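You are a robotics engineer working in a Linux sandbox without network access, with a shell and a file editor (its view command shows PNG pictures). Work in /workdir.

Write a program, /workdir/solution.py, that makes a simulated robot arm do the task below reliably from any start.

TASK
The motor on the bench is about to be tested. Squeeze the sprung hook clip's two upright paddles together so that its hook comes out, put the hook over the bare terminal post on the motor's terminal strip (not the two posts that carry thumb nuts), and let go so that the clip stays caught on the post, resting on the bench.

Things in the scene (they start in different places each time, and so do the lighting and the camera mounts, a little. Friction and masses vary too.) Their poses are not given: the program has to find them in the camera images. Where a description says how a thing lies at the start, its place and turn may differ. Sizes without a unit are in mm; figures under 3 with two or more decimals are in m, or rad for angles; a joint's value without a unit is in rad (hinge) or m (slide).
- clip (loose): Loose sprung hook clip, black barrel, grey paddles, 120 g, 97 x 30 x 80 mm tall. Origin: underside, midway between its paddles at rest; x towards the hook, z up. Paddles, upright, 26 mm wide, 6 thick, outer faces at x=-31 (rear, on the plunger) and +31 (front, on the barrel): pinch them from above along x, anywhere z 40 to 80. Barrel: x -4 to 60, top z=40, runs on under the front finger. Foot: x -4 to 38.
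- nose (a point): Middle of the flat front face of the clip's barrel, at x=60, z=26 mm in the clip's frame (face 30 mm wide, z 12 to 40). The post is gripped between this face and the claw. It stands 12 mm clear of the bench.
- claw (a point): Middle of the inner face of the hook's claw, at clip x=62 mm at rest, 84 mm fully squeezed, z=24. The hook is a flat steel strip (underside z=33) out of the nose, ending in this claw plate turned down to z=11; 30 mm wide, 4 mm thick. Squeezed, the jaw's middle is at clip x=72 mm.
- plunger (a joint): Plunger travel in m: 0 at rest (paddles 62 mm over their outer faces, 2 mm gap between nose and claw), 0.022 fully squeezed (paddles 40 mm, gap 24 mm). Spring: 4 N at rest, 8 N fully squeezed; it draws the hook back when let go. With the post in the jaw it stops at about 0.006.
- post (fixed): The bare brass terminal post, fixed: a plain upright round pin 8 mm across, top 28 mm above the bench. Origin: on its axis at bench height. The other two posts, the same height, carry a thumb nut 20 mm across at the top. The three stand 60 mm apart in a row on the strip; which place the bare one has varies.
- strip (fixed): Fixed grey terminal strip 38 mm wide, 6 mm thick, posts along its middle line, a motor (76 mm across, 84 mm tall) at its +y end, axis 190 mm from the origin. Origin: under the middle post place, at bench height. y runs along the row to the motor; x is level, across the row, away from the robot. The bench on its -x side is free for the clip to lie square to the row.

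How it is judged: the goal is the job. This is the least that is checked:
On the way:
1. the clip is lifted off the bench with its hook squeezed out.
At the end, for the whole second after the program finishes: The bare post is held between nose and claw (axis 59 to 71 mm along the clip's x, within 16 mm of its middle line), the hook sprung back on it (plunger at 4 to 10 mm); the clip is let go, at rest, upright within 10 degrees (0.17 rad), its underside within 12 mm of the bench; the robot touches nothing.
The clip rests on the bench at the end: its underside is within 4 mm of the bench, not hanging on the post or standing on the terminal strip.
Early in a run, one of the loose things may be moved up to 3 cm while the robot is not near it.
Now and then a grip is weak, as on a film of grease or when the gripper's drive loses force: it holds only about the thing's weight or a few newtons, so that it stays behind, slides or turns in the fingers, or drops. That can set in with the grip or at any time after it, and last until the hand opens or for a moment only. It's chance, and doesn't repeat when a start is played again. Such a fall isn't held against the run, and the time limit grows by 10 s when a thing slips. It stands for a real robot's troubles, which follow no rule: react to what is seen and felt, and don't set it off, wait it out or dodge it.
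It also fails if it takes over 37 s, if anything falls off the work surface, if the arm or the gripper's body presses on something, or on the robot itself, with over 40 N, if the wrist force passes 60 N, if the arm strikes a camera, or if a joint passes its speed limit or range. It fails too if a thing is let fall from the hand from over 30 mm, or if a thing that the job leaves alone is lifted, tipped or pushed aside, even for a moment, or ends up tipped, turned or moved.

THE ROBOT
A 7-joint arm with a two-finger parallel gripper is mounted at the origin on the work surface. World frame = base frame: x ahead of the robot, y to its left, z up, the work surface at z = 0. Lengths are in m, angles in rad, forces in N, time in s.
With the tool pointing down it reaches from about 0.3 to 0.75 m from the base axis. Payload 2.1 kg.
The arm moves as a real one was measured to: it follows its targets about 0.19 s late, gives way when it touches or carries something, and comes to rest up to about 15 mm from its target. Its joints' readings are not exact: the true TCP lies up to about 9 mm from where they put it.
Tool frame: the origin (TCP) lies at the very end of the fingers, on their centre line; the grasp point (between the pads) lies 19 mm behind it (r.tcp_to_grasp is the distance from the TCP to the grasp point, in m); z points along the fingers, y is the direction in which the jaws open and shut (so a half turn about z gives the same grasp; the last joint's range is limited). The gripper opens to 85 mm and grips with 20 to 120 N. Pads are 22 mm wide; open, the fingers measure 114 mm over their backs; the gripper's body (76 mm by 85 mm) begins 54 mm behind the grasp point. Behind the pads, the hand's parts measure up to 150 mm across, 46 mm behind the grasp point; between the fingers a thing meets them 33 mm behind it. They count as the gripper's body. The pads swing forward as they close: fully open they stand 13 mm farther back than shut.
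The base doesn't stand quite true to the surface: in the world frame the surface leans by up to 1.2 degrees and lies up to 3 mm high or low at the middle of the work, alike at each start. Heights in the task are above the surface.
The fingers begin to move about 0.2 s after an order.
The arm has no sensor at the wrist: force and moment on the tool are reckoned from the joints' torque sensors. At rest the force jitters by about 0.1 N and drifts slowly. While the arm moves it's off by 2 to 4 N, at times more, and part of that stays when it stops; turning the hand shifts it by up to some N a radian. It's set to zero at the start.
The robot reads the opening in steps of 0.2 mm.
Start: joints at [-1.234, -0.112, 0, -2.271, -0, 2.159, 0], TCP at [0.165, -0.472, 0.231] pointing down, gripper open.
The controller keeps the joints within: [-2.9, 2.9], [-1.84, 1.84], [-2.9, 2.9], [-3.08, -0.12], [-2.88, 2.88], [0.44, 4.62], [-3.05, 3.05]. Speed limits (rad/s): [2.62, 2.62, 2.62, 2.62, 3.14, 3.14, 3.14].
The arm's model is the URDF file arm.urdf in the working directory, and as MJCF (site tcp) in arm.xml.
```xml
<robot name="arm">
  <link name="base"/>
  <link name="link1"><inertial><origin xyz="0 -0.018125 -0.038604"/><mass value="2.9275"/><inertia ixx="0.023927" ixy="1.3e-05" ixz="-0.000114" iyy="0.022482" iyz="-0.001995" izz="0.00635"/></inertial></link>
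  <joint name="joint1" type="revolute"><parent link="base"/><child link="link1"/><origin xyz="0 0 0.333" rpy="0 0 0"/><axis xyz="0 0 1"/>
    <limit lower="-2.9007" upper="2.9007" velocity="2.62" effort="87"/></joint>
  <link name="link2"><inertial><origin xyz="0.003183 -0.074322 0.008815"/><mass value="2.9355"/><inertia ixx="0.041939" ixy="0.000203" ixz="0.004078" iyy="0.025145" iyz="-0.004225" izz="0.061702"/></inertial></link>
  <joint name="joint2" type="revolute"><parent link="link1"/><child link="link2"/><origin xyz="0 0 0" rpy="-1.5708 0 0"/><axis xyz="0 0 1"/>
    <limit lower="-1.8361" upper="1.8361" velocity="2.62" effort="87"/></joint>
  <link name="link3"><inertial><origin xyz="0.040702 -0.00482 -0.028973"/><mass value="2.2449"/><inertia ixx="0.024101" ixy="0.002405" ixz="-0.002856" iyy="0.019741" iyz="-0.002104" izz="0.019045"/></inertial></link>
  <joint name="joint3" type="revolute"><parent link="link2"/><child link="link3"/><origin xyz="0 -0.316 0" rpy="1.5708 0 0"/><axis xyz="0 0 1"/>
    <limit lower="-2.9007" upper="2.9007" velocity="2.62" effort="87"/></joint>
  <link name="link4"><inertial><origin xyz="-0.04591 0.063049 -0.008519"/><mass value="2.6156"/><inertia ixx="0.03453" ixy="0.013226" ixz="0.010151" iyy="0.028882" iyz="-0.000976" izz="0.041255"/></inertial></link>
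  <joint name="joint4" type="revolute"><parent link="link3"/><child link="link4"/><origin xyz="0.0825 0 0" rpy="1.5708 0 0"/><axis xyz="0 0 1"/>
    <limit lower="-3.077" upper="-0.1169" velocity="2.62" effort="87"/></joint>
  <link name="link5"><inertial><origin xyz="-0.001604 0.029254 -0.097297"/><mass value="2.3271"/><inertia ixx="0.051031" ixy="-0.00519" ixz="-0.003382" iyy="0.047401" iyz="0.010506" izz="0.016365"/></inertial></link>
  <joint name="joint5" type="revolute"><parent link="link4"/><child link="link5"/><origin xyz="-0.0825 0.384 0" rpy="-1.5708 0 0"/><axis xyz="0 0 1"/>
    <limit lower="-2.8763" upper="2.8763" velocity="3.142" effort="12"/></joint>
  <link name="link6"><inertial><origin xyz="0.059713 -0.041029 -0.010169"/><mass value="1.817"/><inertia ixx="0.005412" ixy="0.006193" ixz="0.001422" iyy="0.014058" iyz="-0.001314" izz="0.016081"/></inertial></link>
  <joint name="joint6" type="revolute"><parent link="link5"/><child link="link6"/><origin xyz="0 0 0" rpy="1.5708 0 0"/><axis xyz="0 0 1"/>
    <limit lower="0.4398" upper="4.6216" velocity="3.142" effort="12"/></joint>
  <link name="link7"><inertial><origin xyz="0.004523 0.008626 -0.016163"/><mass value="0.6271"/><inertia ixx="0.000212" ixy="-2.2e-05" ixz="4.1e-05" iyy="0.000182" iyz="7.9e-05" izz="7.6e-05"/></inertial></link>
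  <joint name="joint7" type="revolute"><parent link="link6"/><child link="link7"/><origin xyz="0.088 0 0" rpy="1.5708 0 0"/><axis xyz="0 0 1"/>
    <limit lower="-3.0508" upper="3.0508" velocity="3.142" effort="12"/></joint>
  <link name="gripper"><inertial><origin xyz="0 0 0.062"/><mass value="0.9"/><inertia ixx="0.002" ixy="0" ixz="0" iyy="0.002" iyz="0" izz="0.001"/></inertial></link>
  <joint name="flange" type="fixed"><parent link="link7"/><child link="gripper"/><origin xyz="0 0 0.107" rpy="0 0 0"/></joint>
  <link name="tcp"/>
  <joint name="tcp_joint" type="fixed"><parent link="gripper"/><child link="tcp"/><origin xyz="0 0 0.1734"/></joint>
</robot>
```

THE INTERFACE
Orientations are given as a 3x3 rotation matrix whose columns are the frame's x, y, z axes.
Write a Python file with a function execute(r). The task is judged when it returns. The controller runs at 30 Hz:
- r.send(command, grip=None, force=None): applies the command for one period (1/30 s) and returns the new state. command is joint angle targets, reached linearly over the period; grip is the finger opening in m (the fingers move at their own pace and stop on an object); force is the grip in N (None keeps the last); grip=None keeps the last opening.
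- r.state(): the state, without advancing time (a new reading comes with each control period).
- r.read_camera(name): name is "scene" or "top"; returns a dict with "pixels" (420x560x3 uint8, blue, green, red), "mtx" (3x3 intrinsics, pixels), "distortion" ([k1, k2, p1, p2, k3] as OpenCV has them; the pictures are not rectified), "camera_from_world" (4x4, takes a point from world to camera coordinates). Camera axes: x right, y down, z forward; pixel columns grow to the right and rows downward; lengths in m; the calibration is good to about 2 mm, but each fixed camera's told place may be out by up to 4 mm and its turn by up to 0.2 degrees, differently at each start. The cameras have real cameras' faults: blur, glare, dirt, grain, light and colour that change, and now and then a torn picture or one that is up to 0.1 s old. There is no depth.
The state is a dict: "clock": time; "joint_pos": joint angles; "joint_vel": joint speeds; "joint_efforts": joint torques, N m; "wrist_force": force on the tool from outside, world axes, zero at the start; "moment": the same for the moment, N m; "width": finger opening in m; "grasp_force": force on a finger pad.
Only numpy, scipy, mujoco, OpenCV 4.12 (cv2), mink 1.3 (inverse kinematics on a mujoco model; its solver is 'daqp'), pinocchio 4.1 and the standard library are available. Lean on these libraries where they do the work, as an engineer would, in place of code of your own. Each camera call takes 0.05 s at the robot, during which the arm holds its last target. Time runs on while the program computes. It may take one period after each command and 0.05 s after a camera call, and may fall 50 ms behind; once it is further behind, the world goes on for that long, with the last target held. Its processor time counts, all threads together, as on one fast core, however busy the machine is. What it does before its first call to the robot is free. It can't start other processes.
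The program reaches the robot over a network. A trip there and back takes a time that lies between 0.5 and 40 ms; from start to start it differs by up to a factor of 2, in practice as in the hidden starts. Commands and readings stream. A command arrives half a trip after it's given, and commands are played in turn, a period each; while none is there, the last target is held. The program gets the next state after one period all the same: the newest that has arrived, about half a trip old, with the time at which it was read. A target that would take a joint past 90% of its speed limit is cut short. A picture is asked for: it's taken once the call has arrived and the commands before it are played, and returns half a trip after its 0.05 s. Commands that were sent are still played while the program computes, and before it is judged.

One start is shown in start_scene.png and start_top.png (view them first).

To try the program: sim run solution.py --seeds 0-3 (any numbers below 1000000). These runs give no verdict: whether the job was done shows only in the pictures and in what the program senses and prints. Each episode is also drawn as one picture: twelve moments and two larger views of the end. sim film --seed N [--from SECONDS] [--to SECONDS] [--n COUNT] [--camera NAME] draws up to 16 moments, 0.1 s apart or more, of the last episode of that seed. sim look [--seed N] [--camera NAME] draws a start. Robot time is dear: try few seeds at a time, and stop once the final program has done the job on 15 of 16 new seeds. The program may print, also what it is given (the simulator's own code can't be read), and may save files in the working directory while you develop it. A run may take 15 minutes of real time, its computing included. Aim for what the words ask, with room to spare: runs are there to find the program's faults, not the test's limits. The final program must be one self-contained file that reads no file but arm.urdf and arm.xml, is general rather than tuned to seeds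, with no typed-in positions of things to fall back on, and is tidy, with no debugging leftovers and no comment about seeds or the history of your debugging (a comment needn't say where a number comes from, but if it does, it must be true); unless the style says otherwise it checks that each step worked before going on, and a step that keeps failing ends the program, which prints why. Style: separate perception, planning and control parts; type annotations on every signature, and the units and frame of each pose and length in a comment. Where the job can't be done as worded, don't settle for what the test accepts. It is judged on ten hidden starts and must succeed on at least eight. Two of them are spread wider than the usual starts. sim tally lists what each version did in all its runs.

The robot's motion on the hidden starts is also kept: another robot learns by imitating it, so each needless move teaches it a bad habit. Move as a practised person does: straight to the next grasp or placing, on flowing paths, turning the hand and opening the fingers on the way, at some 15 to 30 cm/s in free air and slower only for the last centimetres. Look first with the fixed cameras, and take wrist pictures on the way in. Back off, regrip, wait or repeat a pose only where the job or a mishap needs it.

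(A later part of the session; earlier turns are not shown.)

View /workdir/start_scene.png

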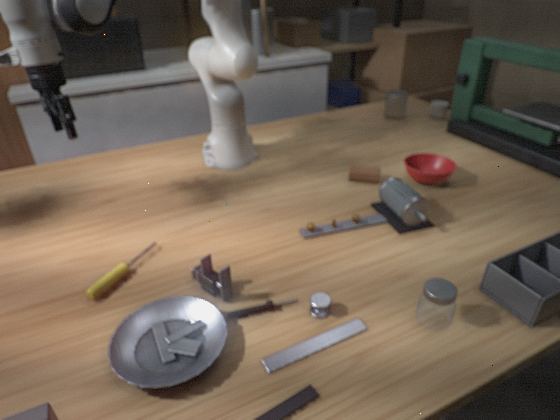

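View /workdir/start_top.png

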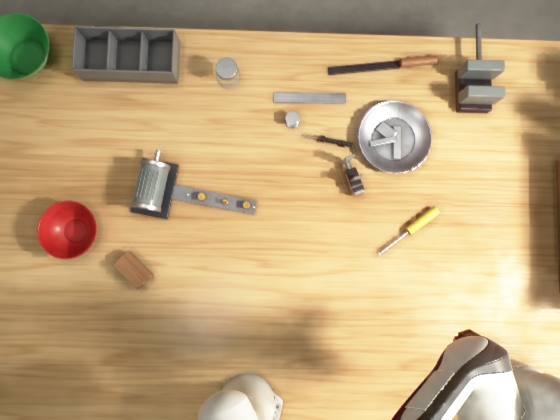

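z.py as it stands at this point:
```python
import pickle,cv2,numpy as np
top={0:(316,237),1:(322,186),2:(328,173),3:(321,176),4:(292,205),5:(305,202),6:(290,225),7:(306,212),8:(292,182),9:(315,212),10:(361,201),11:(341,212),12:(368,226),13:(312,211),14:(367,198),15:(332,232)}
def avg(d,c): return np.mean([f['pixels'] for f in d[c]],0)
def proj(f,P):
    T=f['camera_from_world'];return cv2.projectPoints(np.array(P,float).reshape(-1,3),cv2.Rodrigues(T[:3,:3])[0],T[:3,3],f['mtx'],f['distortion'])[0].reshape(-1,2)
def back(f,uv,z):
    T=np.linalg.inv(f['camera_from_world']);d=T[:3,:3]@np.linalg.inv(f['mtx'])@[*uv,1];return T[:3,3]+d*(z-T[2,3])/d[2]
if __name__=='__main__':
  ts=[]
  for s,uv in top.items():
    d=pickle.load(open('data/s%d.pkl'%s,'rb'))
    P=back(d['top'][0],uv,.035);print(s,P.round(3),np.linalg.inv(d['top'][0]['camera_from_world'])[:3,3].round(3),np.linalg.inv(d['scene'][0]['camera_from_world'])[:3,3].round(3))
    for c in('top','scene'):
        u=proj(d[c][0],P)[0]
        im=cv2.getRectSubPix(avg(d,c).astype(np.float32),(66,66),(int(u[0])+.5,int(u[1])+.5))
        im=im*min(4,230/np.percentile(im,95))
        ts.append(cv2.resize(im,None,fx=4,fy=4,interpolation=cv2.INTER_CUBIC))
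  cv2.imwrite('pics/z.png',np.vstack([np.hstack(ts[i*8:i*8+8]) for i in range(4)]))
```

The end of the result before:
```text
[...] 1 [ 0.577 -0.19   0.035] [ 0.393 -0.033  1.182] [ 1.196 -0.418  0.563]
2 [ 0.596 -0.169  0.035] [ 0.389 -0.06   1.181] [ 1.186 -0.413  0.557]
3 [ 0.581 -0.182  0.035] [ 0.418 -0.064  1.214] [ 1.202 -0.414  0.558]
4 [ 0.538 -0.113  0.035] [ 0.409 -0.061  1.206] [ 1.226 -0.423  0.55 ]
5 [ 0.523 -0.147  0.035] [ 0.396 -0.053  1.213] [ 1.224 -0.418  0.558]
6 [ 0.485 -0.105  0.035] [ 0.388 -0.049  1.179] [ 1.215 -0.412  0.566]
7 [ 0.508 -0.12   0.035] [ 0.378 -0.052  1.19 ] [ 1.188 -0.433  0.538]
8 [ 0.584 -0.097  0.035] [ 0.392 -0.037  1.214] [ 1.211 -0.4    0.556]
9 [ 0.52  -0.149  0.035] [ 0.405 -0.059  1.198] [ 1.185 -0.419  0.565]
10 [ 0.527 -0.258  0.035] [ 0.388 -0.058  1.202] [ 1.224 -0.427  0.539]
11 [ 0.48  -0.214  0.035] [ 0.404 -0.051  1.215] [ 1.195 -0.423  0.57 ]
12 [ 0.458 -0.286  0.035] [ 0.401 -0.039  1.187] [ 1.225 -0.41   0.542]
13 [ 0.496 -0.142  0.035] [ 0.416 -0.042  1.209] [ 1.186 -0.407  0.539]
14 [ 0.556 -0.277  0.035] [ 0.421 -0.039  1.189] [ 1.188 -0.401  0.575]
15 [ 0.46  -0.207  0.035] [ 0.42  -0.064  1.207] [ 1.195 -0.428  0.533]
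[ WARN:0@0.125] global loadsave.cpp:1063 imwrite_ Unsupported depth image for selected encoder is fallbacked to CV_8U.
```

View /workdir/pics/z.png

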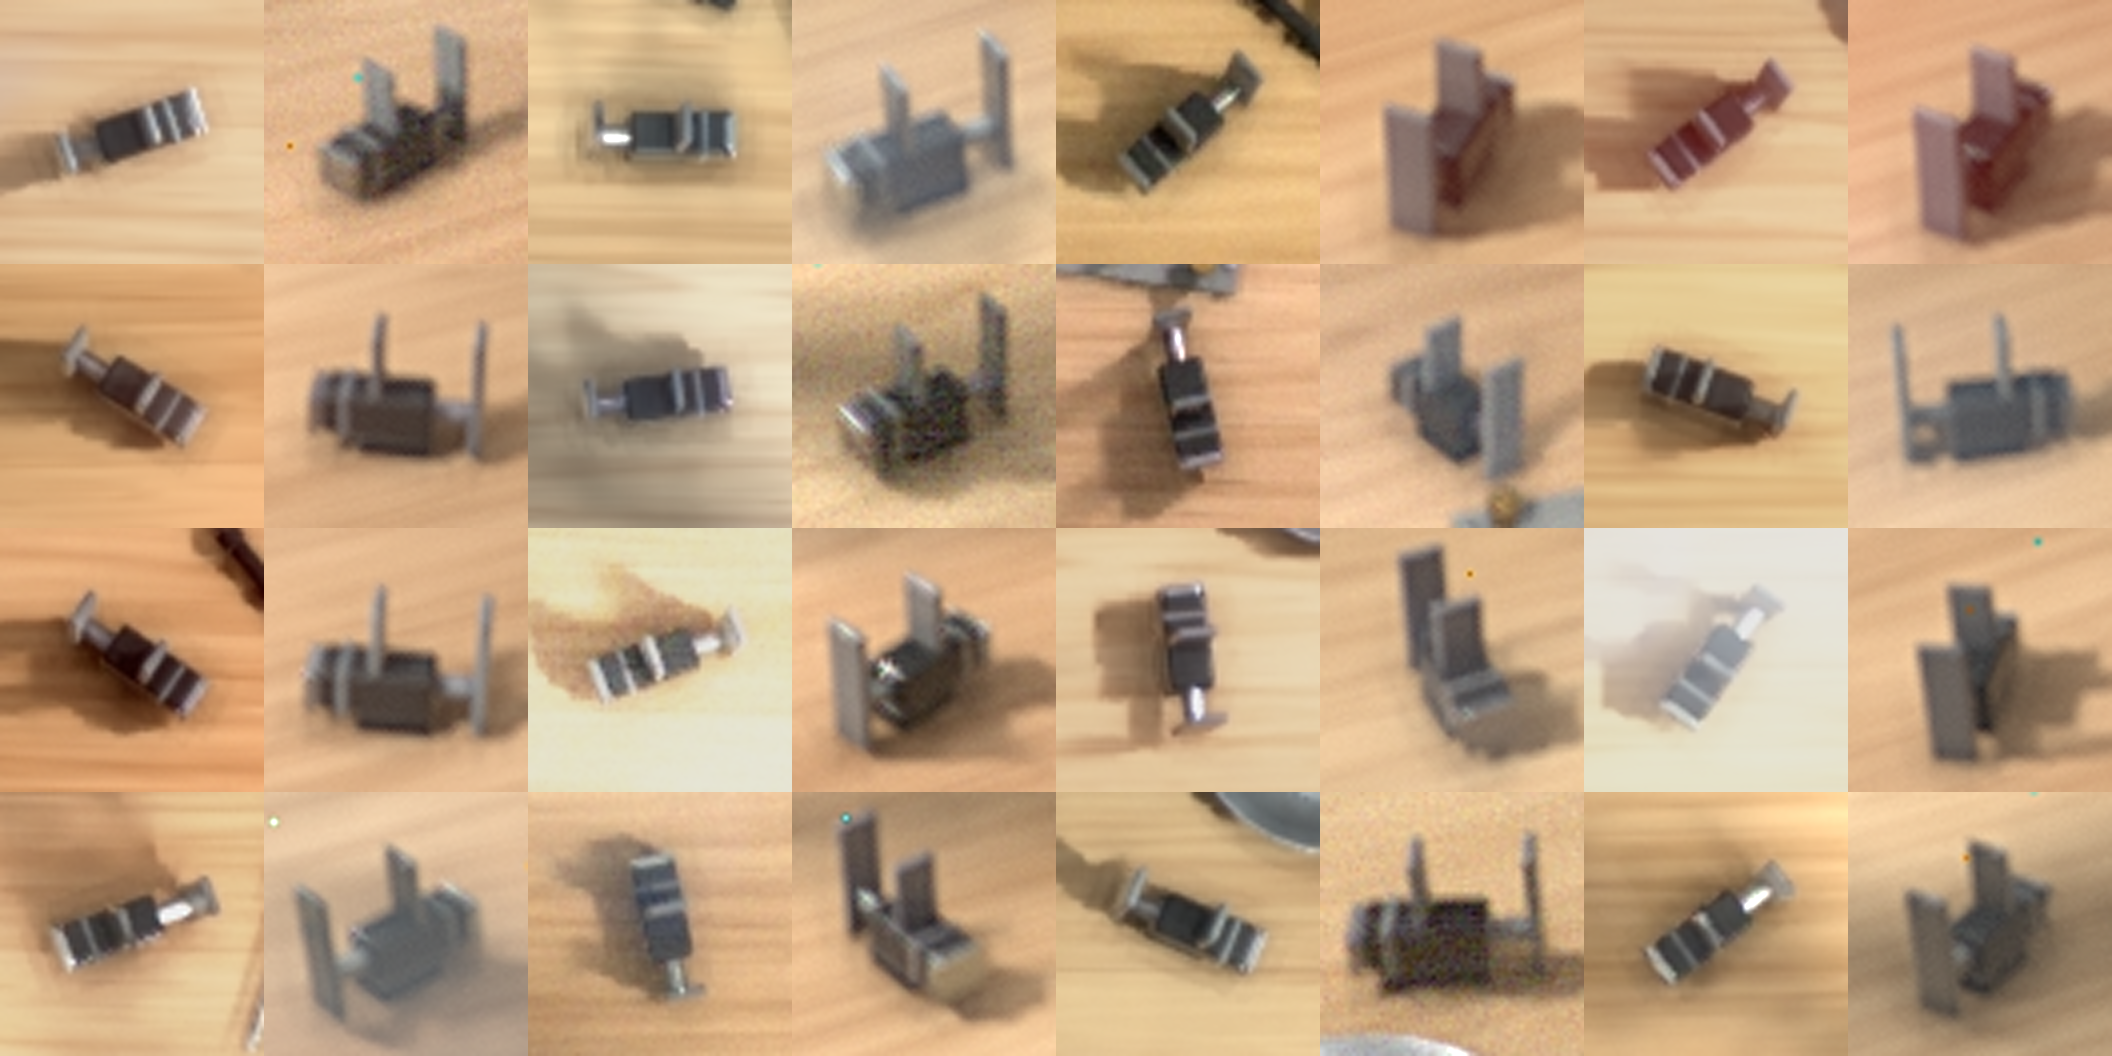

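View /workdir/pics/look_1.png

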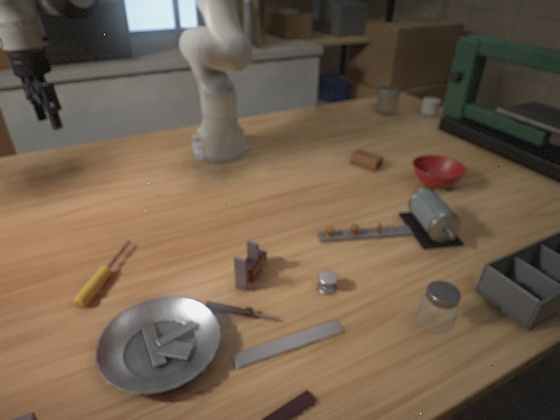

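```bash
cd /workdir; cat > z2.py <<'E'
from z import *
top={0:(175,175),1:(172,155),4:(205,172),7:(225,150),8:(175,192),9:(175,205),11:(215,160),14:(180,205)}
ts=[]
for s,uv in top.items():
    d=pickle.load(open('data/s%d.pkl'%s,'rb'))
    P=back(d['top'][0],uv,.025)
    for c in('top','scene'):
        u=proj(d[c][0],P)[0]
        im=cv2.getRectSubPix(avg(d,c).astype(np.float32),(150,100),(int(u[0])+.5,int(u[1])+.5))
        im=im*min(4,230/np.percentile(im,95))
        ts.append(cv2.resize(im,None,fx=3.4,fy=3.4,interpolation=cv2.INTER_CUBIC))
cv2.imwrite('pics/z.png',np.vstack([np.hstack(ts[i*4:i*4+4]) for i in range(4)]).clip(0,255).astype('u1'))
for s in range(16):
    d=pickle.load(open('data/s%d.pkl'%s,'rb'))
    print(s,[[round(f['pixels'].mean()) for f in d[c]] for c in d],[[np.round(cv2.phaseCorrelate(d[c][0]['pixels'][...,1].astype('f4'),f['pixels'][...,1].astype('f4'))[0],2).tolist() for f in d[c][1:]] for c in d])
E
python3 z2.py
```

View /workdir/pics/z.png

```text
0 [[100, 99, 99, 99], [163, 196, 167, 167]] [[[-0.01, 0.01], [0.01, 0.04], [-0.02, 0.01]], [[0.01, 0.03], [-0.01, 0.0], [0.0, 0.0]]]
1 [[93, 93, 93, 93], [111, 117, 111, 111]] [[[0.01, -0.0], [0.01, -0.01], [0.01, -0.01]], [[0.0, -0.01], [-0.01, -0.0], [0.0, -0.0]]]
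2 [[97, 97, 97, 97], [117, 103, 103, 103]] [[[0.0, -0.0], [-0.0, -0.01], [0.0, -0.01]], [[0.01, -0.02], [-0.01, -0.02], [-0.0, -0.01]]]
3 [[96, 97, 97, 96], [155, 133, 155, 156]] [[[0.01, -0.0], [-0.0, 0.0], [0.01, -0.01]], [[0.0, -0.0], [-0.0, -0.0], [0.0, -0.0]]]
4 [[110, 109, 109, 109], [127, 119, 126, 123]] [[[-0.0, 0.01], [0.01, -0.01], [0.0, -0.01]], [[0.01, -0.01], [0.0, -0.01], [0.01, -0.02]]]
5 [[91, 91, 91, 91], [153, 152, 178, 152]] [[[-0.01, -0.02], [-0.01, -0.01], [-0.0, -0.03]], [[0.0, -0.01], [0.02, -0.02], [0.0, -0.0]]]
6 [[97, 97, 97, 97], [109, 110, 96, 110]] [[[-0.0, 0.02], [-0.01, 0.0], [0.01, 0.0]], [[-0.01, -0.0], [-0.0, 0.01], [-0.01, 0.0]]]
7 [[86, 86, 86, 86], [167, 155, 169, 168]] [[[0.01, 0.0], [-0.01, 0.0], [0.01, 0.01]], [[0.0, -0.02], [-0.0, 0.0], [-0.0, -0.0]]]
8 [[111, 111, 111, 111], [42, 58, 71, 58]] [[[0.01, -0.0], [0.01, 0.0], [0.0, 0.01]], [[0.01, -0.01], [0.02, -0.01], [0.01, -0.01]]]
9 [[99, 99, 99, 99], [204, 204, 221, 204]] [[[0.0, 0.02], [0.0, 0.01], [0.0, 0.01]], [[-0.01, 0.01], [-0.01, 0.02], [0.02, -0.02]]]
10 [[91, 91, 91, 91], [135, 184, 163, 172]] [[[-0.01, 0.02], [0.01, 0.02], [-0.0, 0.02]], [[0.0, 0.04], [-0.0, 0.03], [0.0, 0.03]]]
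11 [[87, 87, 87, 87], [214, 213, 210, 211]] [[[0.01, 0.01], [0.0, -0.0], [-0.0, -0.0]], [[0.01, 0.11], [-0.01, 0.02], [-0.07, 0.07]]]
12 [[98, 98, 98, 98], [177, 177, 181, 177]] [[[-0.01, -0.0], [-0.01, 0.01], [-0.02, 0.01]], [[0.01, 0.0], [0.03, 0.01], [0.02, 0.01]]]
13 [[96, 96, 96, 96], [130, 126, 114, 122]] [[[-0.0, -0.0], [0.0, 0.02], [0.01, 0.01]], [[-0.0, 0.01], [-0.01, 0.01], [-0.01, 0.0]]]
14 [[93, 94, 95, 95], [126, 140, 112, 112]] [[[0.01, -0.01], [-0.0, -0.01], [-0.0, 0.01]], [[0.0, -0.02], [-0.01, -0.0], [-0.02, -0.0]]]
15 [[92, 92, 92, 92], [155, 158, 158, 158]] [[[0.0, -0.0], [0.0, 0.0], [0.01, -0.0]], [[-0.01, 0.01], [-0.01, 0.0], [-0.01, 0.01]]]
```

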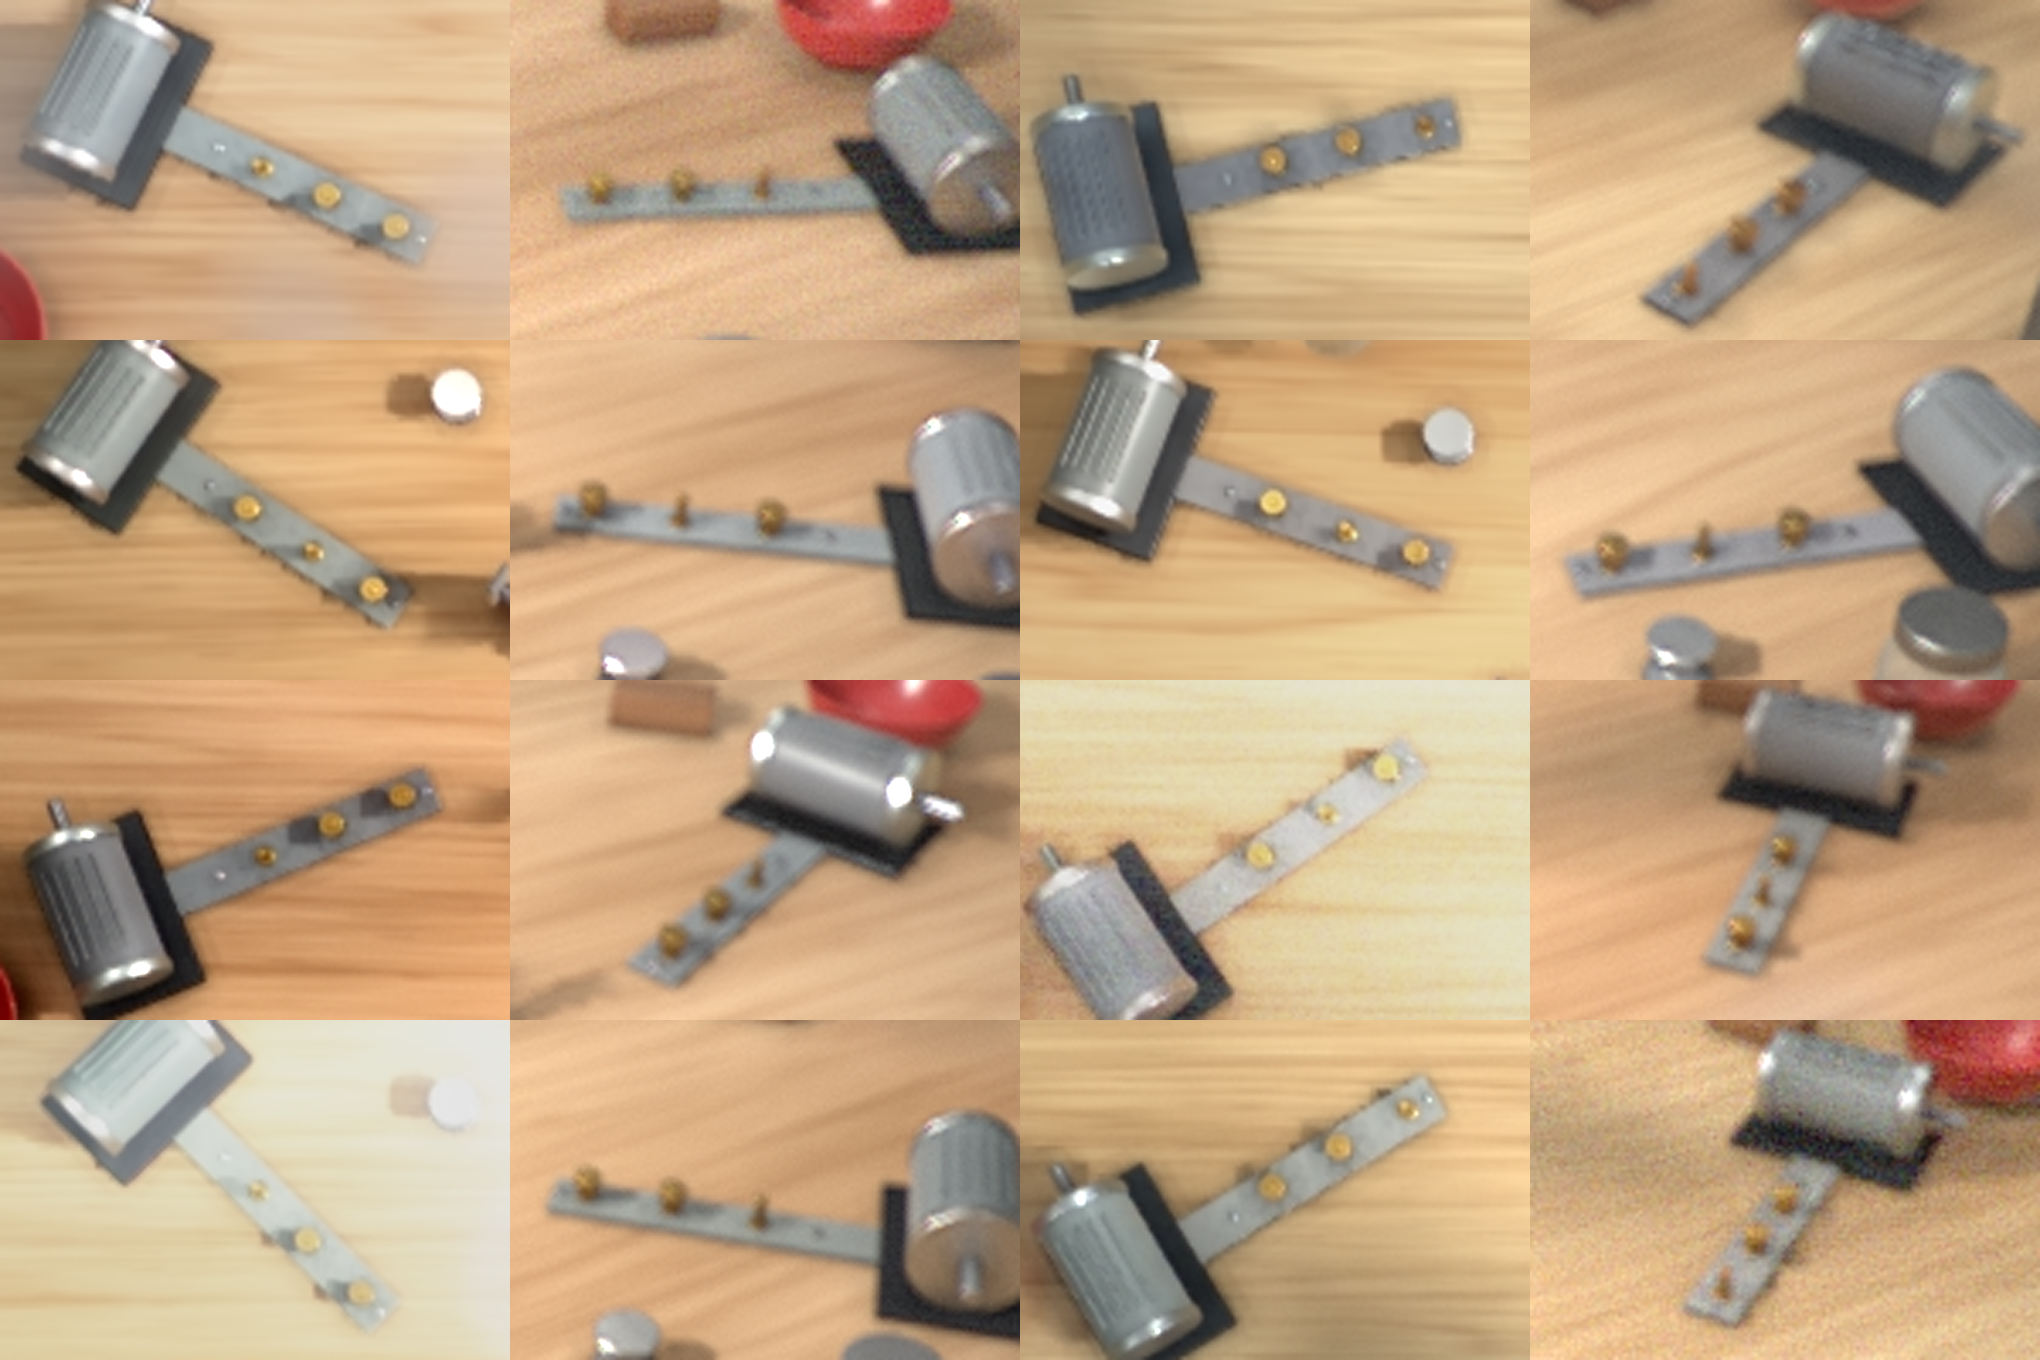

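```bash
cd /workdir; cat > per.py <<'E'
from __future__ import annotations
from dataclasses import dataclass
from typing import Any, Generator, Sequence
import cv2, numpy as np
from scipy.spatial.transform import Rotation
cv2.setNumThreads(1)
Array=np.ndarray
MM=1e-3
def pose_of(p,yaw=0.,roll=0.):
    T=np.eye(4);T[:3,:3]=Rotation.from_euler('xz',[roll,yaw]).as_matrix();T[:3,3]=p;return T
def yaw_of(T): return float(np.arctan2(T[1,0],T[0,0]))
def apply(T,p): return np.asarray(p)@T[:3,:3].T+T[:3,3]

BLACK,GREY,STEEL,BRASS=range(4)
CONTRAST=np.array([[-1.0,.55],[-.4,.55],[-.15,.55],[-.3,-.2]],np.float32)

@dataclass
class Solid:
    faces: list
    material: int
def prism(outline,axis,lo,hi,material):
    ends=[np.roll(np.c_[np.full(len(outline),h),outline],axis,1)*MM for h in(lo,hi)]
    n=len(outline)
    sides=[np.array([ends[0][i],ends[0][(i+1)%n],ends[1][(i+1)%n],ends[1][i]]) for i in range(n)]
    return Solid([ends[0][::-1],ends[1]]+sides,material)
def box(x,y,z,material):
    return prism(np.array([[x[0],y[0]],[x[1],y[0]],[x[1],y[1]],[x[0],y[1]]],float),2,*z,material)
def cyl(axis,centre,radius,span,material,n=8):
    a=(np.arange(n)+.5)*2*np.pi/n
    radius*=np.sqrt(2*np.pi/n/np.sin(2*np.pi/n))
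    return prism(np.array(centre)+radius*np.c_[np.cos(a),np.sin(a)],axis,*span,material)
class Shape:
    def __init__(s,layers):
        solids=[x for l in layers for x in l]
        s.layer=np.array([i for i,l in enumerate(layers) for _ in l])
        faces=[f for x in solids for f in x.faces]
        s.owner=np.array([i for i,x in enumerate(solids) for _ in x.faces])
        s.material=np.array([x.material for x in solids])[s.owner]
        s.corners=np.vstack(faces)
        s.ends=np.cumsum([0]+[len(f) for f in faces])
        a,b,c=(s.corners[s.ends[:-1]+k] for k in range(3))
        n=np.cross(b-a,c-b);s.normals=n/np.linalg.norm(n,axis=1,keepdims=True)
        s.offsets=(s.normals*a).sum(1)
        first=s.ends[np.searchsorted(s.owner,np.arange(len(solids)))]
        s.lo=np.minimum.reduceat(s.corners,first);s.hi=np.maximum.reduceat(s.corners,first)
        s.shade=np.unique(np.c_[s.layer[s.owner],s.material,np.round(s.normals*2)]@(8.**np.arange(5)),return_inverse=True)[1]
CG=dict(rz=2,rr=6,rc=26,b0=44,b1=48,fw=15,bw=15.5,hz=37)
def clip_shape(q=0.,g=CG):
    t=q/MM;w=(-15,15);p=(-13,13)
    return Shape([[box((-4,38),(-g['fw'],g['fw']),(0,12),BLACK)],
      [box((-31+t,-25+t),p,(g['rz'],80),GREY),cyl(0,(0,g['rc']),g['rr'],(min(-25+t,-4.5),-4),STEEL),
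       box((-4,g['b0']),w,(12,40),BLACK),box((g['b0'],g['b1']),(-g['bw'],g['bw']),(12,25+g['bw']),GREY),box((g['b1'],60),w,(12,40),BLACK),
       box((60,62+t),w,(33,g['hz']),STEEL),box((62+t,66+t),w,(11,g['hz']),STEEL),box((25,31),p,(40,80),GREY)]])
SG=dict(y0=-80,by0=140,by1=240,bx0=-65,bx1=65,bz=8,mx0=-55,mx1=55,nz=18,cr=7,cz=9)
def strip_shape(bare,g=SG):
    ys=(-60,0,60)
    return Shape([[box((-19,19),(g['y0'],g['by0']),(0,6),GREY),box((g['bx0'],g['bx1']),(g['by0'],g['by1']),(0,g['bz']),BLACK)],
      [cyl(2,(0,y),g['cr'],(6,g['cz']),BRASS) for y in ys]+[cyl(2,(0,y),4,(g['cz'],28 if i==bare else g['nz']),BRASS) for i,y in enumerate(ys)]+
      [cyl(2,(0,y),10,(g['nz'],28),BRASS) for i,y in enumerate(ys) if i!=bare],
      [cyl(0,(190,46),38,(g['mx0'],g['mx1']),GREY,16)]])

@dataclass
class View:
    image: Array
    P: Array
    eye: Array
    blur: float
    def project(s,X):
        h=np.asarray(X)@s.P[:,:3].T+s.P[:,3];return h[...,:2]/h[...,2:]
BLUR=dict(scene=.9,top=.55)
def make_view(name,frames):
    f=frames[0]
    im=np.mean([x['pixels'] for x in frames],0,dtype=np.float32)
    im=cv2.undistort(im,f['mtx'],f['distortion'])
    return View(im,f['mtx']@f['camera_from_world'][:3],np.linalg.inv(f['camera_from_world'])[:3,3],BLUR[name])
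FINE=4
def draw(view,shape,pose,corner,size):
    eye=apply(np.linalg.inv(pose),view.eye)
    px=(view.project(apply(pose,shape.corners))-corner+.5)*FINE-.5
    px=np.round(px*16).astype(np.int32)
    # a solid hides another if it lies on the eye's side of a plane between them, and on the far side of none
    up=shape.lo[:,None]>=shape.hi[None]-1e-6
    front=((up&(eye>shape.hi[None]))|(up.transpose(1,0,2)&(eye<shape.lo[None]))).any(2)
    hides=front&~front.T
    rank=np.zeros(len(hides))
    for _ in range(len(hides)): rank=(hides*(rank+1)).max(1)
    rank+=100*shape.layer
    seen=np.flatnonzero(shape.normals@eye>shape.offsets)
    lab=np.zeros((size[1]*FINE,size[0]*FINE),np.uint8)
    for f in seen[np.argsort(rank[shape.owner[seen]])].tolist():
        cv2.fillConvexPoly(lab,px[shape.ends[f]:shape.ends[f+1]],f+1,cv2.LINE_8,4)
    return lab
def window(view,shape,pose,m):
    px=view.project(apply(pose,shape.corners))
    lo=np.floor(px.min(0)).astype(int)-m;return lo,np.ceil(px.max(0)).astype(int)+m-lo
def smooth(a,s): return cv2.GaussianBlur(a,(0,0),s,borderType=cv2.BORDER_REPLICATE)

def compare(view,shape,pose,dbg=None):
    lo,size=window(view,shape,pose,6)
    hi=np.minimum(lo+size,view.image.shape[1::-1]);lo=np.maximum(lo,0);size=hi-lo
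    w,h=size
    I=view.image[lo[1]:hi[1],lo[0]:hi[0]]
    lab=draw(view,shape,pose,lo,size)
    v,u=np.nonzero(lab);face=lab[v,u]-1
    present=np.bincount(shape.shade[face])>0
    shade=(np.cumsum(present)-1)[shape.shade[face]];n=present.sum()
    cover=np.bincount(((v//FINE)*w+u//FINE)*n+shade,minlength=w*h*n).reshape(h,w,n).astype(np.float32)/FINE**2
    cover=smooth(cover,view.blur).reshape(h,w,n)
    alpha=cover.sum(2)
    out=(alpha<.02).astype(np.float32)
    B=(smooth(I*out[...,None],1.5)+1e-3*smooth(I*out[...,None],5))/(smooth(out,1.5)+1e-3*smooth(out,5)+1e-12)[...,None]
    use=alpha>=.02
    A=cover[use];y=I[use]-(1-alpha[use,None])*B[use]
    mean=(alpha[use]@y)/(alpha[use]@alpha[use])
    wt=np.ones(len(A),np.float32)
    for _ in range(2):
        Aw=A*wt[:,None]
        col=np.linalg.solve(Aw.T@A+.3*np.eye(n),Aw.T@y+.3*mean).astype(np.float32)
        res=(y-A@col)@MIX
        e=(res**2).sum(1);s2=np.median(e)+1
        wt=1/(1+e/(4*s2))
    M=cover@col
    G=[((cv2.Sobel(M,-1,*d,ksize=1)[use]-cv2.Sobel(alpha,-1,*d,ksize=1)[use,None]*B[use])/2)@MIX for d in((1,0),(0,1))]
    # surface points
    mid=lab[FINE//2::FINE,FINE//2::FINE];hit=mid>0
    vv,uu=np.mgrid[lo[1]:hi[1],lo[0]:hi[0]]
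    rays=np.dstack([uu,vv,np.ones_like(uu)])@np.linalg.inv(view.P[:,:3]).T
    nrm=shape.normals[mid[hit]-1];eye=apply(np.linalg.inv(pose),view.eye)
    depths=apply(pose,shape.corners)@view.P[2,:3]+view.P[2,3]
    D=np.zeros((h,w),np.float32)
    D[hit]=np.clip((shape.offsets[mid[hit]-1]-nrm@eye)/np.minimum(((rays[hit]@pose[:3,:3])*nrm).sum(1),-1e-6),depths.min(),depths.max())
    D=((smooth(D,1.2)+1e-6*depths.mean())/(smooth(hit.astype(np.float32),1.2)+1e-6))[use]
    X=view.eye+rays[use]*D[:,None]
    J=0
    for k,c in enumerate((uu,vv)):
        dX=(view.P[k,:3]-c[use][:,None]*view.P[2,:3])/D[:,None]
        J=J-G[k][:,:,None]*np.c_[dX,np.cross(X-pose[:3,3],dX)][:,None,:]
    Jw=(J*(wt/s2)[:,None,None]).reshape(-1,6)
    tot=(((I[use]-B[use])@MIX)**2).sum(1)
    if dbg is not None: dbg.append((I,M+(1-alpha[...,None])*B,e,use))
    return Jw.T@J.reshape(-1,6),Jw.T@res.ravel(),e.sum()/tot.sum()
MIX=np.array([[.33,.34,.33],[.9,0,-.9],[-.3,.6,-.3]],np.float32).T

def fit(views,shape,guess,spread,iters=8):
    pose=guess.copy();prior=np.diag(1/np.square(spread))
    for _ in range(iters):
        off=np.r_[pose[:3,3]-guess[:3,3],Rotation.from_matrix(pose[:3,:3]@guess[:3,:3].T).as_rotvec()]
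        H,g,c=zip(*[compare(v,shape,pose) for v in views])
        step=np.linalg.solve(.1*sum(H)+prior,.1*sum(g)-prior@off)
        pose[:3,3]+=step[:3];pose[:3,:3]=Rotation.from_rotvec(step[3:]).as_matrix()@pose[:3,:3]
        if np.abs(step[:3]).max()<.1*MM and np.abs(step[3:]).max()<.002:break
    return pose,c

AREA=np.array([[.2,-.55],[.85,.55]])
def overhead(view,z,cell):
    size=np.round((AREA[1]-AREA[0])/cell).astype(int)
    Hm=view.P@np.array([[cell,0,AREA[0,0]],[0,cell,AREA[0,1]],[0,0,z],[0,0,1]])
    im=cv2.warpPerspective(smooth(view.image,.6),Hm,tuple(size),flags=cv2.INTER_LINEAR|cv2.WARP_INVERSE_MAP,borderMode=cv2.BORDER_REPLICATE)
    bg=cv2.medianBlur(im.astype(np.uint8),int(.2/cell)|1)
    L=np.log((im+8)/(bg+np.float32(8)))
    F=np.dstack([L.mean(2),L[...,0]-L[...,2]])
    return View(F,np.linalg.inv(Hm)@view.P,view.eye,.8)
WF=np.array([1,2],np.float32)
def search(views,shape,poses,z,cell,count):
    score=0
    for view in views:
        flat=overhead(view,z,cell);F=flat.image*WF;E=(F**2).sum(2);maps=[]
        for pose in poses:
            lo,size=window(flat,shape,pose,4)
            lab=draw(flat,shape,pose,lo,size)[1::2,1::2]
            T=smooth(cv2.resize(np.vstack([[0,0],CONTRAST[shape.material]*WF]).astype(np.float32)[lab],tuple(size),interpolation=cv2.INTER_AREA),.8)
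            m=cv2.dilate((np.abs(T).sum(2)>.1).astype(np.float32),np.ones((5,5)))
            T=(T-.7*T.sum((0,1))/m.sum())*m[...,None]
            anchor=tuple((np.round((pose[:2,3]-AREA[0])/cell).astype(int)-lo).tolist())
            f=lambda a,k:cv2.filter2D(a,-1,k,anchor=anchor,borderType=cv2.BORDER_CONSTANT)
            c=f(F[...,0],T[...,0])+f(F[...,1],T[...,1])
            en=f(E,m)-.91*(f(F,m)**2).sum(2)/m.sum()
            maps.append(cv2.dilate(c/np.sqrt((en+.01*m.sum())*(T**2).sum()),np.ones((3,3)))*.5+.5*c/np.sqrt((en+.01*m.sum())*(T**2).sum()))
        score=score+np.array(maps)/len(views)
    out=[]
    for _ in range(count):
        k,v,u=np.unravel_index(score.argmax(),score.shape)
        p=poses[k].copy();p[:2,3]=AREA[0]+cell*np.array([u,v]);out.append((p,float(score[k,v,u])))
        near=[j for j,q in enumerate(poses) if np.trace(q[:3,:3].T@p[:3,:3])>2.6];r=int(.03/cell)
        score[near,max(v-r,0):v+r,max(u-r,0):u+r]=-1
    return out
E
cat > t1.py <<'E'
from per import *
import pickle,time
R={}
for s in range(16):
    d=pickle.load(open('data/s%d.pkl'%s,'rb'));V=[make_view(c,d[c][:3]) for c in('scene','top')]
    t=time.time()
    cs=search(V,clip_shape(),[pose_of([.52,-.15,0],y) for y in np.radians(np.arange(0,360,15))],.03,.005,4);t1=time.time()
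    ss=search(V,strip_shape(-1),[pose_of([.55,0.1,0],y) for y in np.radians(np.arange(-84,85,7))],.006,.007,3);t2=time.time()
    f=lambda p:(np.round(p[:3,3]*1e3,1).tolist(),round(np.degrees(yaw_of(p)),1))
    print(s,round(t1-t,2),round(t2-t1,2),[(f(p),round(c,2)) for p,c in cs],'\n    ',[(f(p),round(c,2)) for p,c in ss])
    R[s]={}
    for nm,sh,g in(('clip',clip_shape(),cs[0][0]),('strip',strip_shape(-1),ss[0][0])):
        t=time.time();r=[fit([v],sh,g,[.02,.02,1e-5,1e-5,1e-5,.3],15) for v in V]
        print('       ',nm,[(f(p),np.round(c,3)) for p,c in r],round(time.time()-t,2));R[s][nm]=[p for p,c in r]
pickle.dump(R,open('data/R.pkl','wb'))
E
OMP_NUM_THREADS=1 python3 t1.py
```

```text
0 0.34 0.29 [(([435.0, -145.0, 0.0], np.float64(-75.0)), 0.89), (([445.0, -180.0, 0.0], np.float64(105.0)), 0.75), (([435.0, -150.0, 0.0], np.float64(105.0)), 0.62), (([705.0, -450.0, 0.0], np.float64(180.0)), 0.61)] 
     [(([578.0, 157.0, 0.0], np.float64(-28.0)), 0.8), (([606.0, 150.0, 0.0], np.float64(-14.0)), 0.61), (([543.0, 171.0, 0.0], np.float64(-35.0)), 0.6)]
        clip [(([432.2, -145.0, -0.0], np.float64(-71.0)), array([0.057], dtype=float32)), (([433.7, -145.4, -0.0], np.float64(-71.6)), array([0.092], dtype=float32))] 0.03
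        strip [(([581.4, 150.2, 0.0], np.float64(-25.2)), array([0.054], dtype=float32)), (([578.2, 152.3, 0.0], np.float64(-24.3)), array([0.129], dtype=float32))] 0.17
1 0.33 0.29 [(([580.0, -175.0, 0.0], np.float64(-90.0)), 1.0), (([580.0, -215.0, 0.0], np.float64(90.0)), 0.85), (([600.0, -185.0, 0.0], np.float64(-135.0)), 0.78), (([565.0, -220.0, 0.0], np.float64(45.0)), 0.72)] 
     [(([683.0, 143.0, 0.0], np.float64(14.0)), 0.81), (([648.0, 136.0, 0.0], np.float64(0.0)), 0.64), (([711.0, 150.0, 0.0], np.float64(21.0)), 0.59)]
        clip [(([584.0, -178.2, -0.0], np.float64(-89.0)), array([0.049], dtype=float32)), (([575.4, -171.7, -0.0], np.float64(-89.7)), array([0.088], dtype=float32))] 0.04
        strip [(([690.2, 134.6, -0.0], np.float64(15.3)), array([0.036], dtype=float32)), (([676.3, 144.8, 0.0], np.float64(16.1)), array([0.066], dtype=float32))] 0.19
2 0.33 0.28 [(([610.0, -180.0, 0.0], np.float64(135.0)), 0.8), (([650.0, -435.0, 0.0], np.float64(120.0)), 0.76), (([635.0, -410.0, 0.0], np.float64(-60.0)), 0.73), (([625.0, -380.0, 0.0], np.float64(-75.0)), 0.71)] 
     [(([571.0, 108.0, 0.0], np.float64(-21.0)), 0.8), (([599.0, 101.0, 0.0], np.float64(-14.0)), 0.66), (([536.0, 129.0, 0.0], np.float64(-35.0)), 0.56)]
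        clip [(([605.0, -179.9, -0.0], np.float64(132.0)), array([0.029], dtype=float32)), (([609.3, -180.6, -0.0], np.float64(130.9)), array([0.056], dtype=float32))] 0.05
        strip [(([574.3, 105.7, 0.0], np.float64(-21.0)), array([0.044], dtype=float32)), (([575.5, 107.2, 0.0], np.float64(-19.7)), array([0.102], dtype=float32))] 0.11
3 0.32 0.28 [(([720.0, -425.0, 0.0], np.float64(15.0)), 0.59), (([720.0, -440.0, 0.0], np.float64(-165.0)), 0.58), (([770.0, 110.0, 0.0], np.float64(-45.0)), 0.55), (([840.0, 240.0, 0.0], np.float64(90.0)), 0.55)] 
     [(([585.0, 115.0, 0.0], np.float64(28.0)), 0.67), (([613.0, 129.0, 0.0], np.float64(35.0)), 0.49), (([550.0, 101.0, 0.0], np.float64(14.0)), 0.49)]
        clip [(([723.4, -428.2, -0.0], np.float64(21.8)), array([0.457], dtype=float32)), (([719.6, -428.9, -0.0], np.float64(16.6)), array([0.55], dtype=float32))] 0.08
        strip [(([586.6, 114.3, 0.0], np.float64(28.1)), array([0.104], dtype=float32)), (([580.5, 116.1, 0.0], np.float64(27.5)), array([0.085], dtype=float32))] 0.1
4 0.32 0.28 [(([550.0, -95.0, 0.0], np.float64(-120.0)), 0.83), (([530.0, -130.0, 0.0], np.float64(60.0)), 0.71), (([700.0, -445.0, 0.0], np.float64(180.0)), 0.65), (([560.0, -115.0, 0.0], np.float64(-165.0)), 0.61)] 
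     [(([599.0, 73.0, 0.0], np.float64(-35.0)), 0.81), (([627.0, 66.0, 0.0], np.float64(-28.0)), 0.58), (([585.0, 101.0, 0.0], np.float64(-42.0)), 0.56)]
        clip [(([549.4, -97.4, -0.0], np.float64(-120.4)), array([0.036], dtype=float32)), (([550.5, -97.3, -0.0], np.float64(-123.0)), array([0.061], dtype=float32))] 0.03
        strip [(([602.0, 72.0, 0.0], np.float64(-35.8)), array([0.075], dtype=float32)), (([599.6, 72.1, 0.0], np.float64(-34.3)), array([0.126], dtype=float32))] 0.08
5 0.32 0.28 [(([525.0, -125.0, 0.0], np.float64(-90.0)), 0.91), (([525.0, -180.0, 0.0], np.float64(90.0)), 0.8), (([525.0, -150.0, 0.0], np.float64(90.0)), 0.73), (([635.0, 330.0, 0.0], np.float64(180.0)), 0.68)] 
     [(([592.0, 192.0, 0.0], np.float64(0.0)), 0.82), (([620.0, 192.0, 0.0], np.float64(7.0)), 0.66), (([557.0, 199.0, 0.0], np.float64(-14.0)), 0.63)]
        clip [(([521.7, -127.7, -0.0], np.float64(-83.2)), array([0.085], dtype=float32)), (([519.0, -125.2, -0.0], np.float64(-83.4)), array([0.057], dtype=float32))] 0.03
        strip [(([596.8, 185.0, -0.0], np.float64(-2.3)), array([0.154], dtype=float32)), (([590.8, 191.5, 0.0], np.float64(-0.3)), array([0.08], dtype=float32))] 0.12
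6 0.33 0.28 [(([505.0, -100.0, 0.0], np.float64(-165.0)), 0.98), (([455.0, -110.0, 0.0], np.float64(15.0)), 0.82), (([485.0, -105.0, 0.0], np.float64(15.0)), 0.74), (([490.0, -75.0, 0.0], np.float64(-120.0)), 0.73)] 
     [(([585.0, -53.0, 0.0], np.float64(-7.0)), 0.74), (([613.0, -60.0, 0.0], np.float64(0.0)), 0.57), (([725.0, -25.0, 0.0], np.float64(35.0)), 0.51)]
        clip [(([501.5, -99.4, -0.0], np.float64(-167.4)), array([0.02], dtype=float32)), (([506.0, -97.4, -0.0], np.float64(-166.2)), array([0.073], dtype=float32))] 0.03
        strip [(([585.8, -56.4, 0.0], np.float64(-7.7)), array([0.048], dtype=float32)), (([584.7, -53.9, 0.0], np.float64(-6.9)), array([0.114], dtype=float32))] 0.12
7 0.32 0.28 [(([505.0, -135.0, 0.0], np.float64(75.0)), 0.91), (([520.0, -80.0, 0.0], np.float64(-105.0)), 0.8), (([710.0, -450.0, 0.0], np.float64(180.0)), 0.69), (([490.0, -125.0, 0.0], np.float64(30.0)), 0.66)] 
     [(([655.0, 45.0, 0.0], np.float64(-21.0)), 0.8), (([683.0, 38.0, 0.0], np.float64(-14.0)), 0.61), (([620.0, 59.0, 0.0], np.float64(-28.0)), 0.57)]
        clip [(([504.5, -133.1, -0.0], np.float64(66.9)), array([0.025], dtype=float32)), (([502.8, -136.0, -0.0], np.float64(71.7)), array([0.053], dtype=float32))] 0.03
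        strip [(([660.9, 40.9, -0.0], np.float64(-19.3)), array([0.056], dtype=float32)), (([655.9, 43.6, 0.0], np.float64(-18.9)), array([0.087], dtype=float32))] 0.11
8 0.32 0.27 [(([600.0, -80.0, 0.0], np.float64(-120.0)), 0.77), (([570.0, -130.0, 0.0], np.float64(60.0)), 0.66), (([700.0, -450.0, 0.0], np.float64(180.0)), 0.63), (([530.0, 245.0, 0.0], np.float64(120.0)), 0.61)] 
     [(([571.0, 150.0, 0.0], np.float64(21.0)), 0.72), (([599.0, 150.0, 0.0], np.float64(28.0)), 0.59), (([536.0, 136.0, 0.0], np.float64(7.0)), 0.55)]
        clip [(([603.6, -86.2, -0.0], np.float64(-120.9)), array([0.044], dtype=float32)), (([592.4, -84.1, -0.0], np.float64(-122.9)), array([0.039], dtype=float32))] 0.05
        strip [(([585.8, 148.2, 0.0], np.float64(23.6)), array([0.088], dtype=float32)), (([572.0, 153.0, -0.0], np.float64(23.3)), array([0.126], dtype=float32))] 0.14
9 0.32 0.28 [(([525.0, -170.0, 0.0], np.float64(105.0)), 0.74), (([495.0, 310.0, 0.0], np.float64(-150.0)), 0.59), (([510.0, -115.0, 0.0], np.float64(-75.0)), 0.59), (([445.0, 275.0, 0.0], np.float64(30.0)), 0.55)] 
     [(([557.0, 185.0, 0.0], np.float64(35.0)), 0.75), (([585.0, 192.0, 0.0], np.float64(42.0)), 0.63), (([522.0, 164.0, 0.0], np.float64(21.0)), 0.59)]
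        clip [(([523.6, -169.1, -0.0], np.float64(112.0)), array([0.074], dtype=float32)), (([527.1, -166.9, -0.0], np.float64(110.8)), array([0.103], dtype=float32))] 0.03
        strip [(([560.9, 180.2, 0.0], np.float64(35.1)), array([0.055], dtype=float32)), (([561.6, 182.2, 0.0], np.float64(36.8)), array([0.074], dtype=float32))] 0.16
10 0.33 0.28 [(([510.0, -255.0, 0.0], np.float64(0.0)), 0.84), (([545.0, -255.0, 0.0], np.float64(180.0)), 0.74), (([705.0, -445.0, 0.0], np.float64(180.0)), 0.69), (([575.0, -250.0, 0.0], np.float64(-165.0)), 0.68)] 
     [(([585.0, 94.0, 0.0], np.float64(-28.0)), 0.79), (([613.0, 87.0, 0.0], np.float64(-21.0)), 0.6), (([557.0, 122.0, 0.0], np.float64(-42.0)), 0.57)]
        clip [(([513.0, -257.6, -0.0], np.float64(2.0)), array([0.022], dtype=float32)), (([509.7, -257.0, -0.0], np.float64(3.9)), array([0.067], dtype=float32))] 0.03
        strip [(([592.0, 92.1, -0.0], np.float64(-30.0)), array([0.054], dtype=float32)), (([582.2, 94.8, -0.0], np.float64(-28.5)), array([0.093], dtype=float32))] 0.12
11 0.31 0.27 [(([495.0, -225.0, 0.0], np.float64(150.0)), 0.82), (([470.0, -210.0, 0.0], np.float64(-30.0)), 0.71), (([465.0, -185.0, 0.0], np.float64(-75.0)), 0.62), (([525.0, -240.0, 0.0], np.float64(150.0)), 0.62)] 
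     [(([585.0, 73.0, 0.0], np.float64(-42.0)), 0.76), (([564.0, 101.0, 0.0], np.float64(-56.0)), 0.59), (([613.0, 59.0, 0.0], np.float64(-35.0)), 0.56)]
        clip [(([496.2, -229.4, -0.0], np.float64(145.3)), array([0.028], dtype=float32)), (([494.4, -223.9, -0.0], np.float64(144.1)), array([0.138], dtype=float32))] 0.02
        strip [(([588.6, 69.7, -0.0], np.float64(-46.5)), array([0.052], dtype=float32)), (([579.6, 78.4, 0.0], np.float64(-44.0)), array([0.124], dtype=float32))] 0.12
12 0.31 0.27 [(([465.0, -300.0, 0.0], np.float64(105.0)), 0.89), (([455.0, -255.0, 0.0], np.float64(-75.0)), 0.8), (([445.0, -295.0, 0.0], np.float64(60.0)), 0.68), (([470.0, -250.0, 0.0], np.float64(-120.0)), 0.65)] 
     [(([690.0, 192.0, 0.0], np.float64(-7.0)), 0.75), (([718.0, 192.0, 0.0], np.float64(0.0)), 0.61), (([655.0, 206.0, 0.0], np.float64(-14.0)), 0.57)]
        clip [(([470.5, -302.7, -0.0], np.float64(108.8)), array([0.041], dtype=float32)), (([464.7, -297.8, -0.0], np.float64(109.9)), array([0.143], dtype=float32))] 0.04
        strip [(([699.1, 181.7, 0.0], np.float64(-7.9)), array([0.193], dtype=float32)), (([684.8, 193.5, -0.0], np.float64(-7.4)), array([0.08], dtype=float32))] 0.16
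13 0.32 0.27 [(([470.0, -150.0, 0.0], np.float64(15.0)), 0.94), (([520.0, -135.0, 0.0], np.float64(-165.0)), 0.82), (([500.0, -145.0, 0.0], np.float64(15.0)), 0.72), (([520.0, -115.0, 0.0], np.float64(-120.0)), 0.7)] 
     [(([564.0, 150.0, 0.0], np.float64(7.0)), 0.82), (([592.0, 150.0, 0.0], np.float64(14.0)), 0.66), (([529.0, 150.0, 0.0], np.float64(0.0)), 0.59)]
        clip [(([472.0, -153.1, -0.0], np.float64(9.5)), array([0.045], dtype=float32)), (([474.5, -147.5, -0.0], np.float64(11.3)), array([0.058], dtype=float32))] 0.04
        strip [(([568.6, 141.8, 0.0], np.float64(5.1)), array([0.104], dtype=float32)), (([565.2, 150.6, 0.0], np.float64(7.0)), array([0.079], dtype=float32))] 0.12
14 0.31 0.26 [(([560.0, -260.0, 0.0], np.float64(-105.0)), 0.83), (([545.0, -295.0, 0.0], np.float64(60.0)), 0.77), (([705.0, -445.0, 0.0], np.float64(180.0)), 0.69), (([570.0, -270.0, 0.0], np.float64(-150.0)), 0.66)] 
     [(([571.0, 164.0, 0.0], np.float64(35.0)), 0.74), (([599.0, 185.0, 0.0], np.float64(42.0)), 0.6), (([536.0, 150.0, 0.0], np.float64(21.0)), 0.6)]
        clip [(([561.6, -261.8, -0.0], np.float64(-111.9)), array([0.046], dtype=float32)), (([561.5, -259.7, -0.0], np.float64(-112.5)), array([0.059], dtype=float32))] 0.03
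        strip [(([570.3, 159.3, 0.0], np.float64(32.2)), array([0.08], dtype=float32)), (([567.8, 161.4, 0.0], np.float64(33.0)), array([0.097], dtype=float32))] 0.13
15 0.31 0.27 [(([470.0, -220.0, 0.0], np.float64(120.0)), 0.98), (([445.0, -180.0, 0.0], np.float64(-60.0)), 0.81), (([460.0, -175.0, 0.0], np.float64(-105.0)), 0.69), (([480.0, -200.0, 0.0], np.float64(165.0)), 0.67)] 
     [(([515.0, 157.0, 0.0], np.float64(-21.0)), 0.8), (([543.0, 150.0, 0.0], np.float64(-14.0)), 0.63), (([480.0, 171.0, 0.0], np.float64(-35.0)), 0.56)]
        clip [(([473.2, -218.2, -0.0], np.float64(125.6)), array([0.031], dtype=float32)), (([470.9, -219.3, -0.0], np.float64(125.2)), array([0.092], dtype=float32))] 0.03
        strip [(([520.6, 150.4, -0.0], np.float64(-21.4)), array([0.053], dtype=float32)), (([514.2, 156.4, 0.0], np.float64(-21.3)), array([0.27], dtype=float32))] 0.09
```

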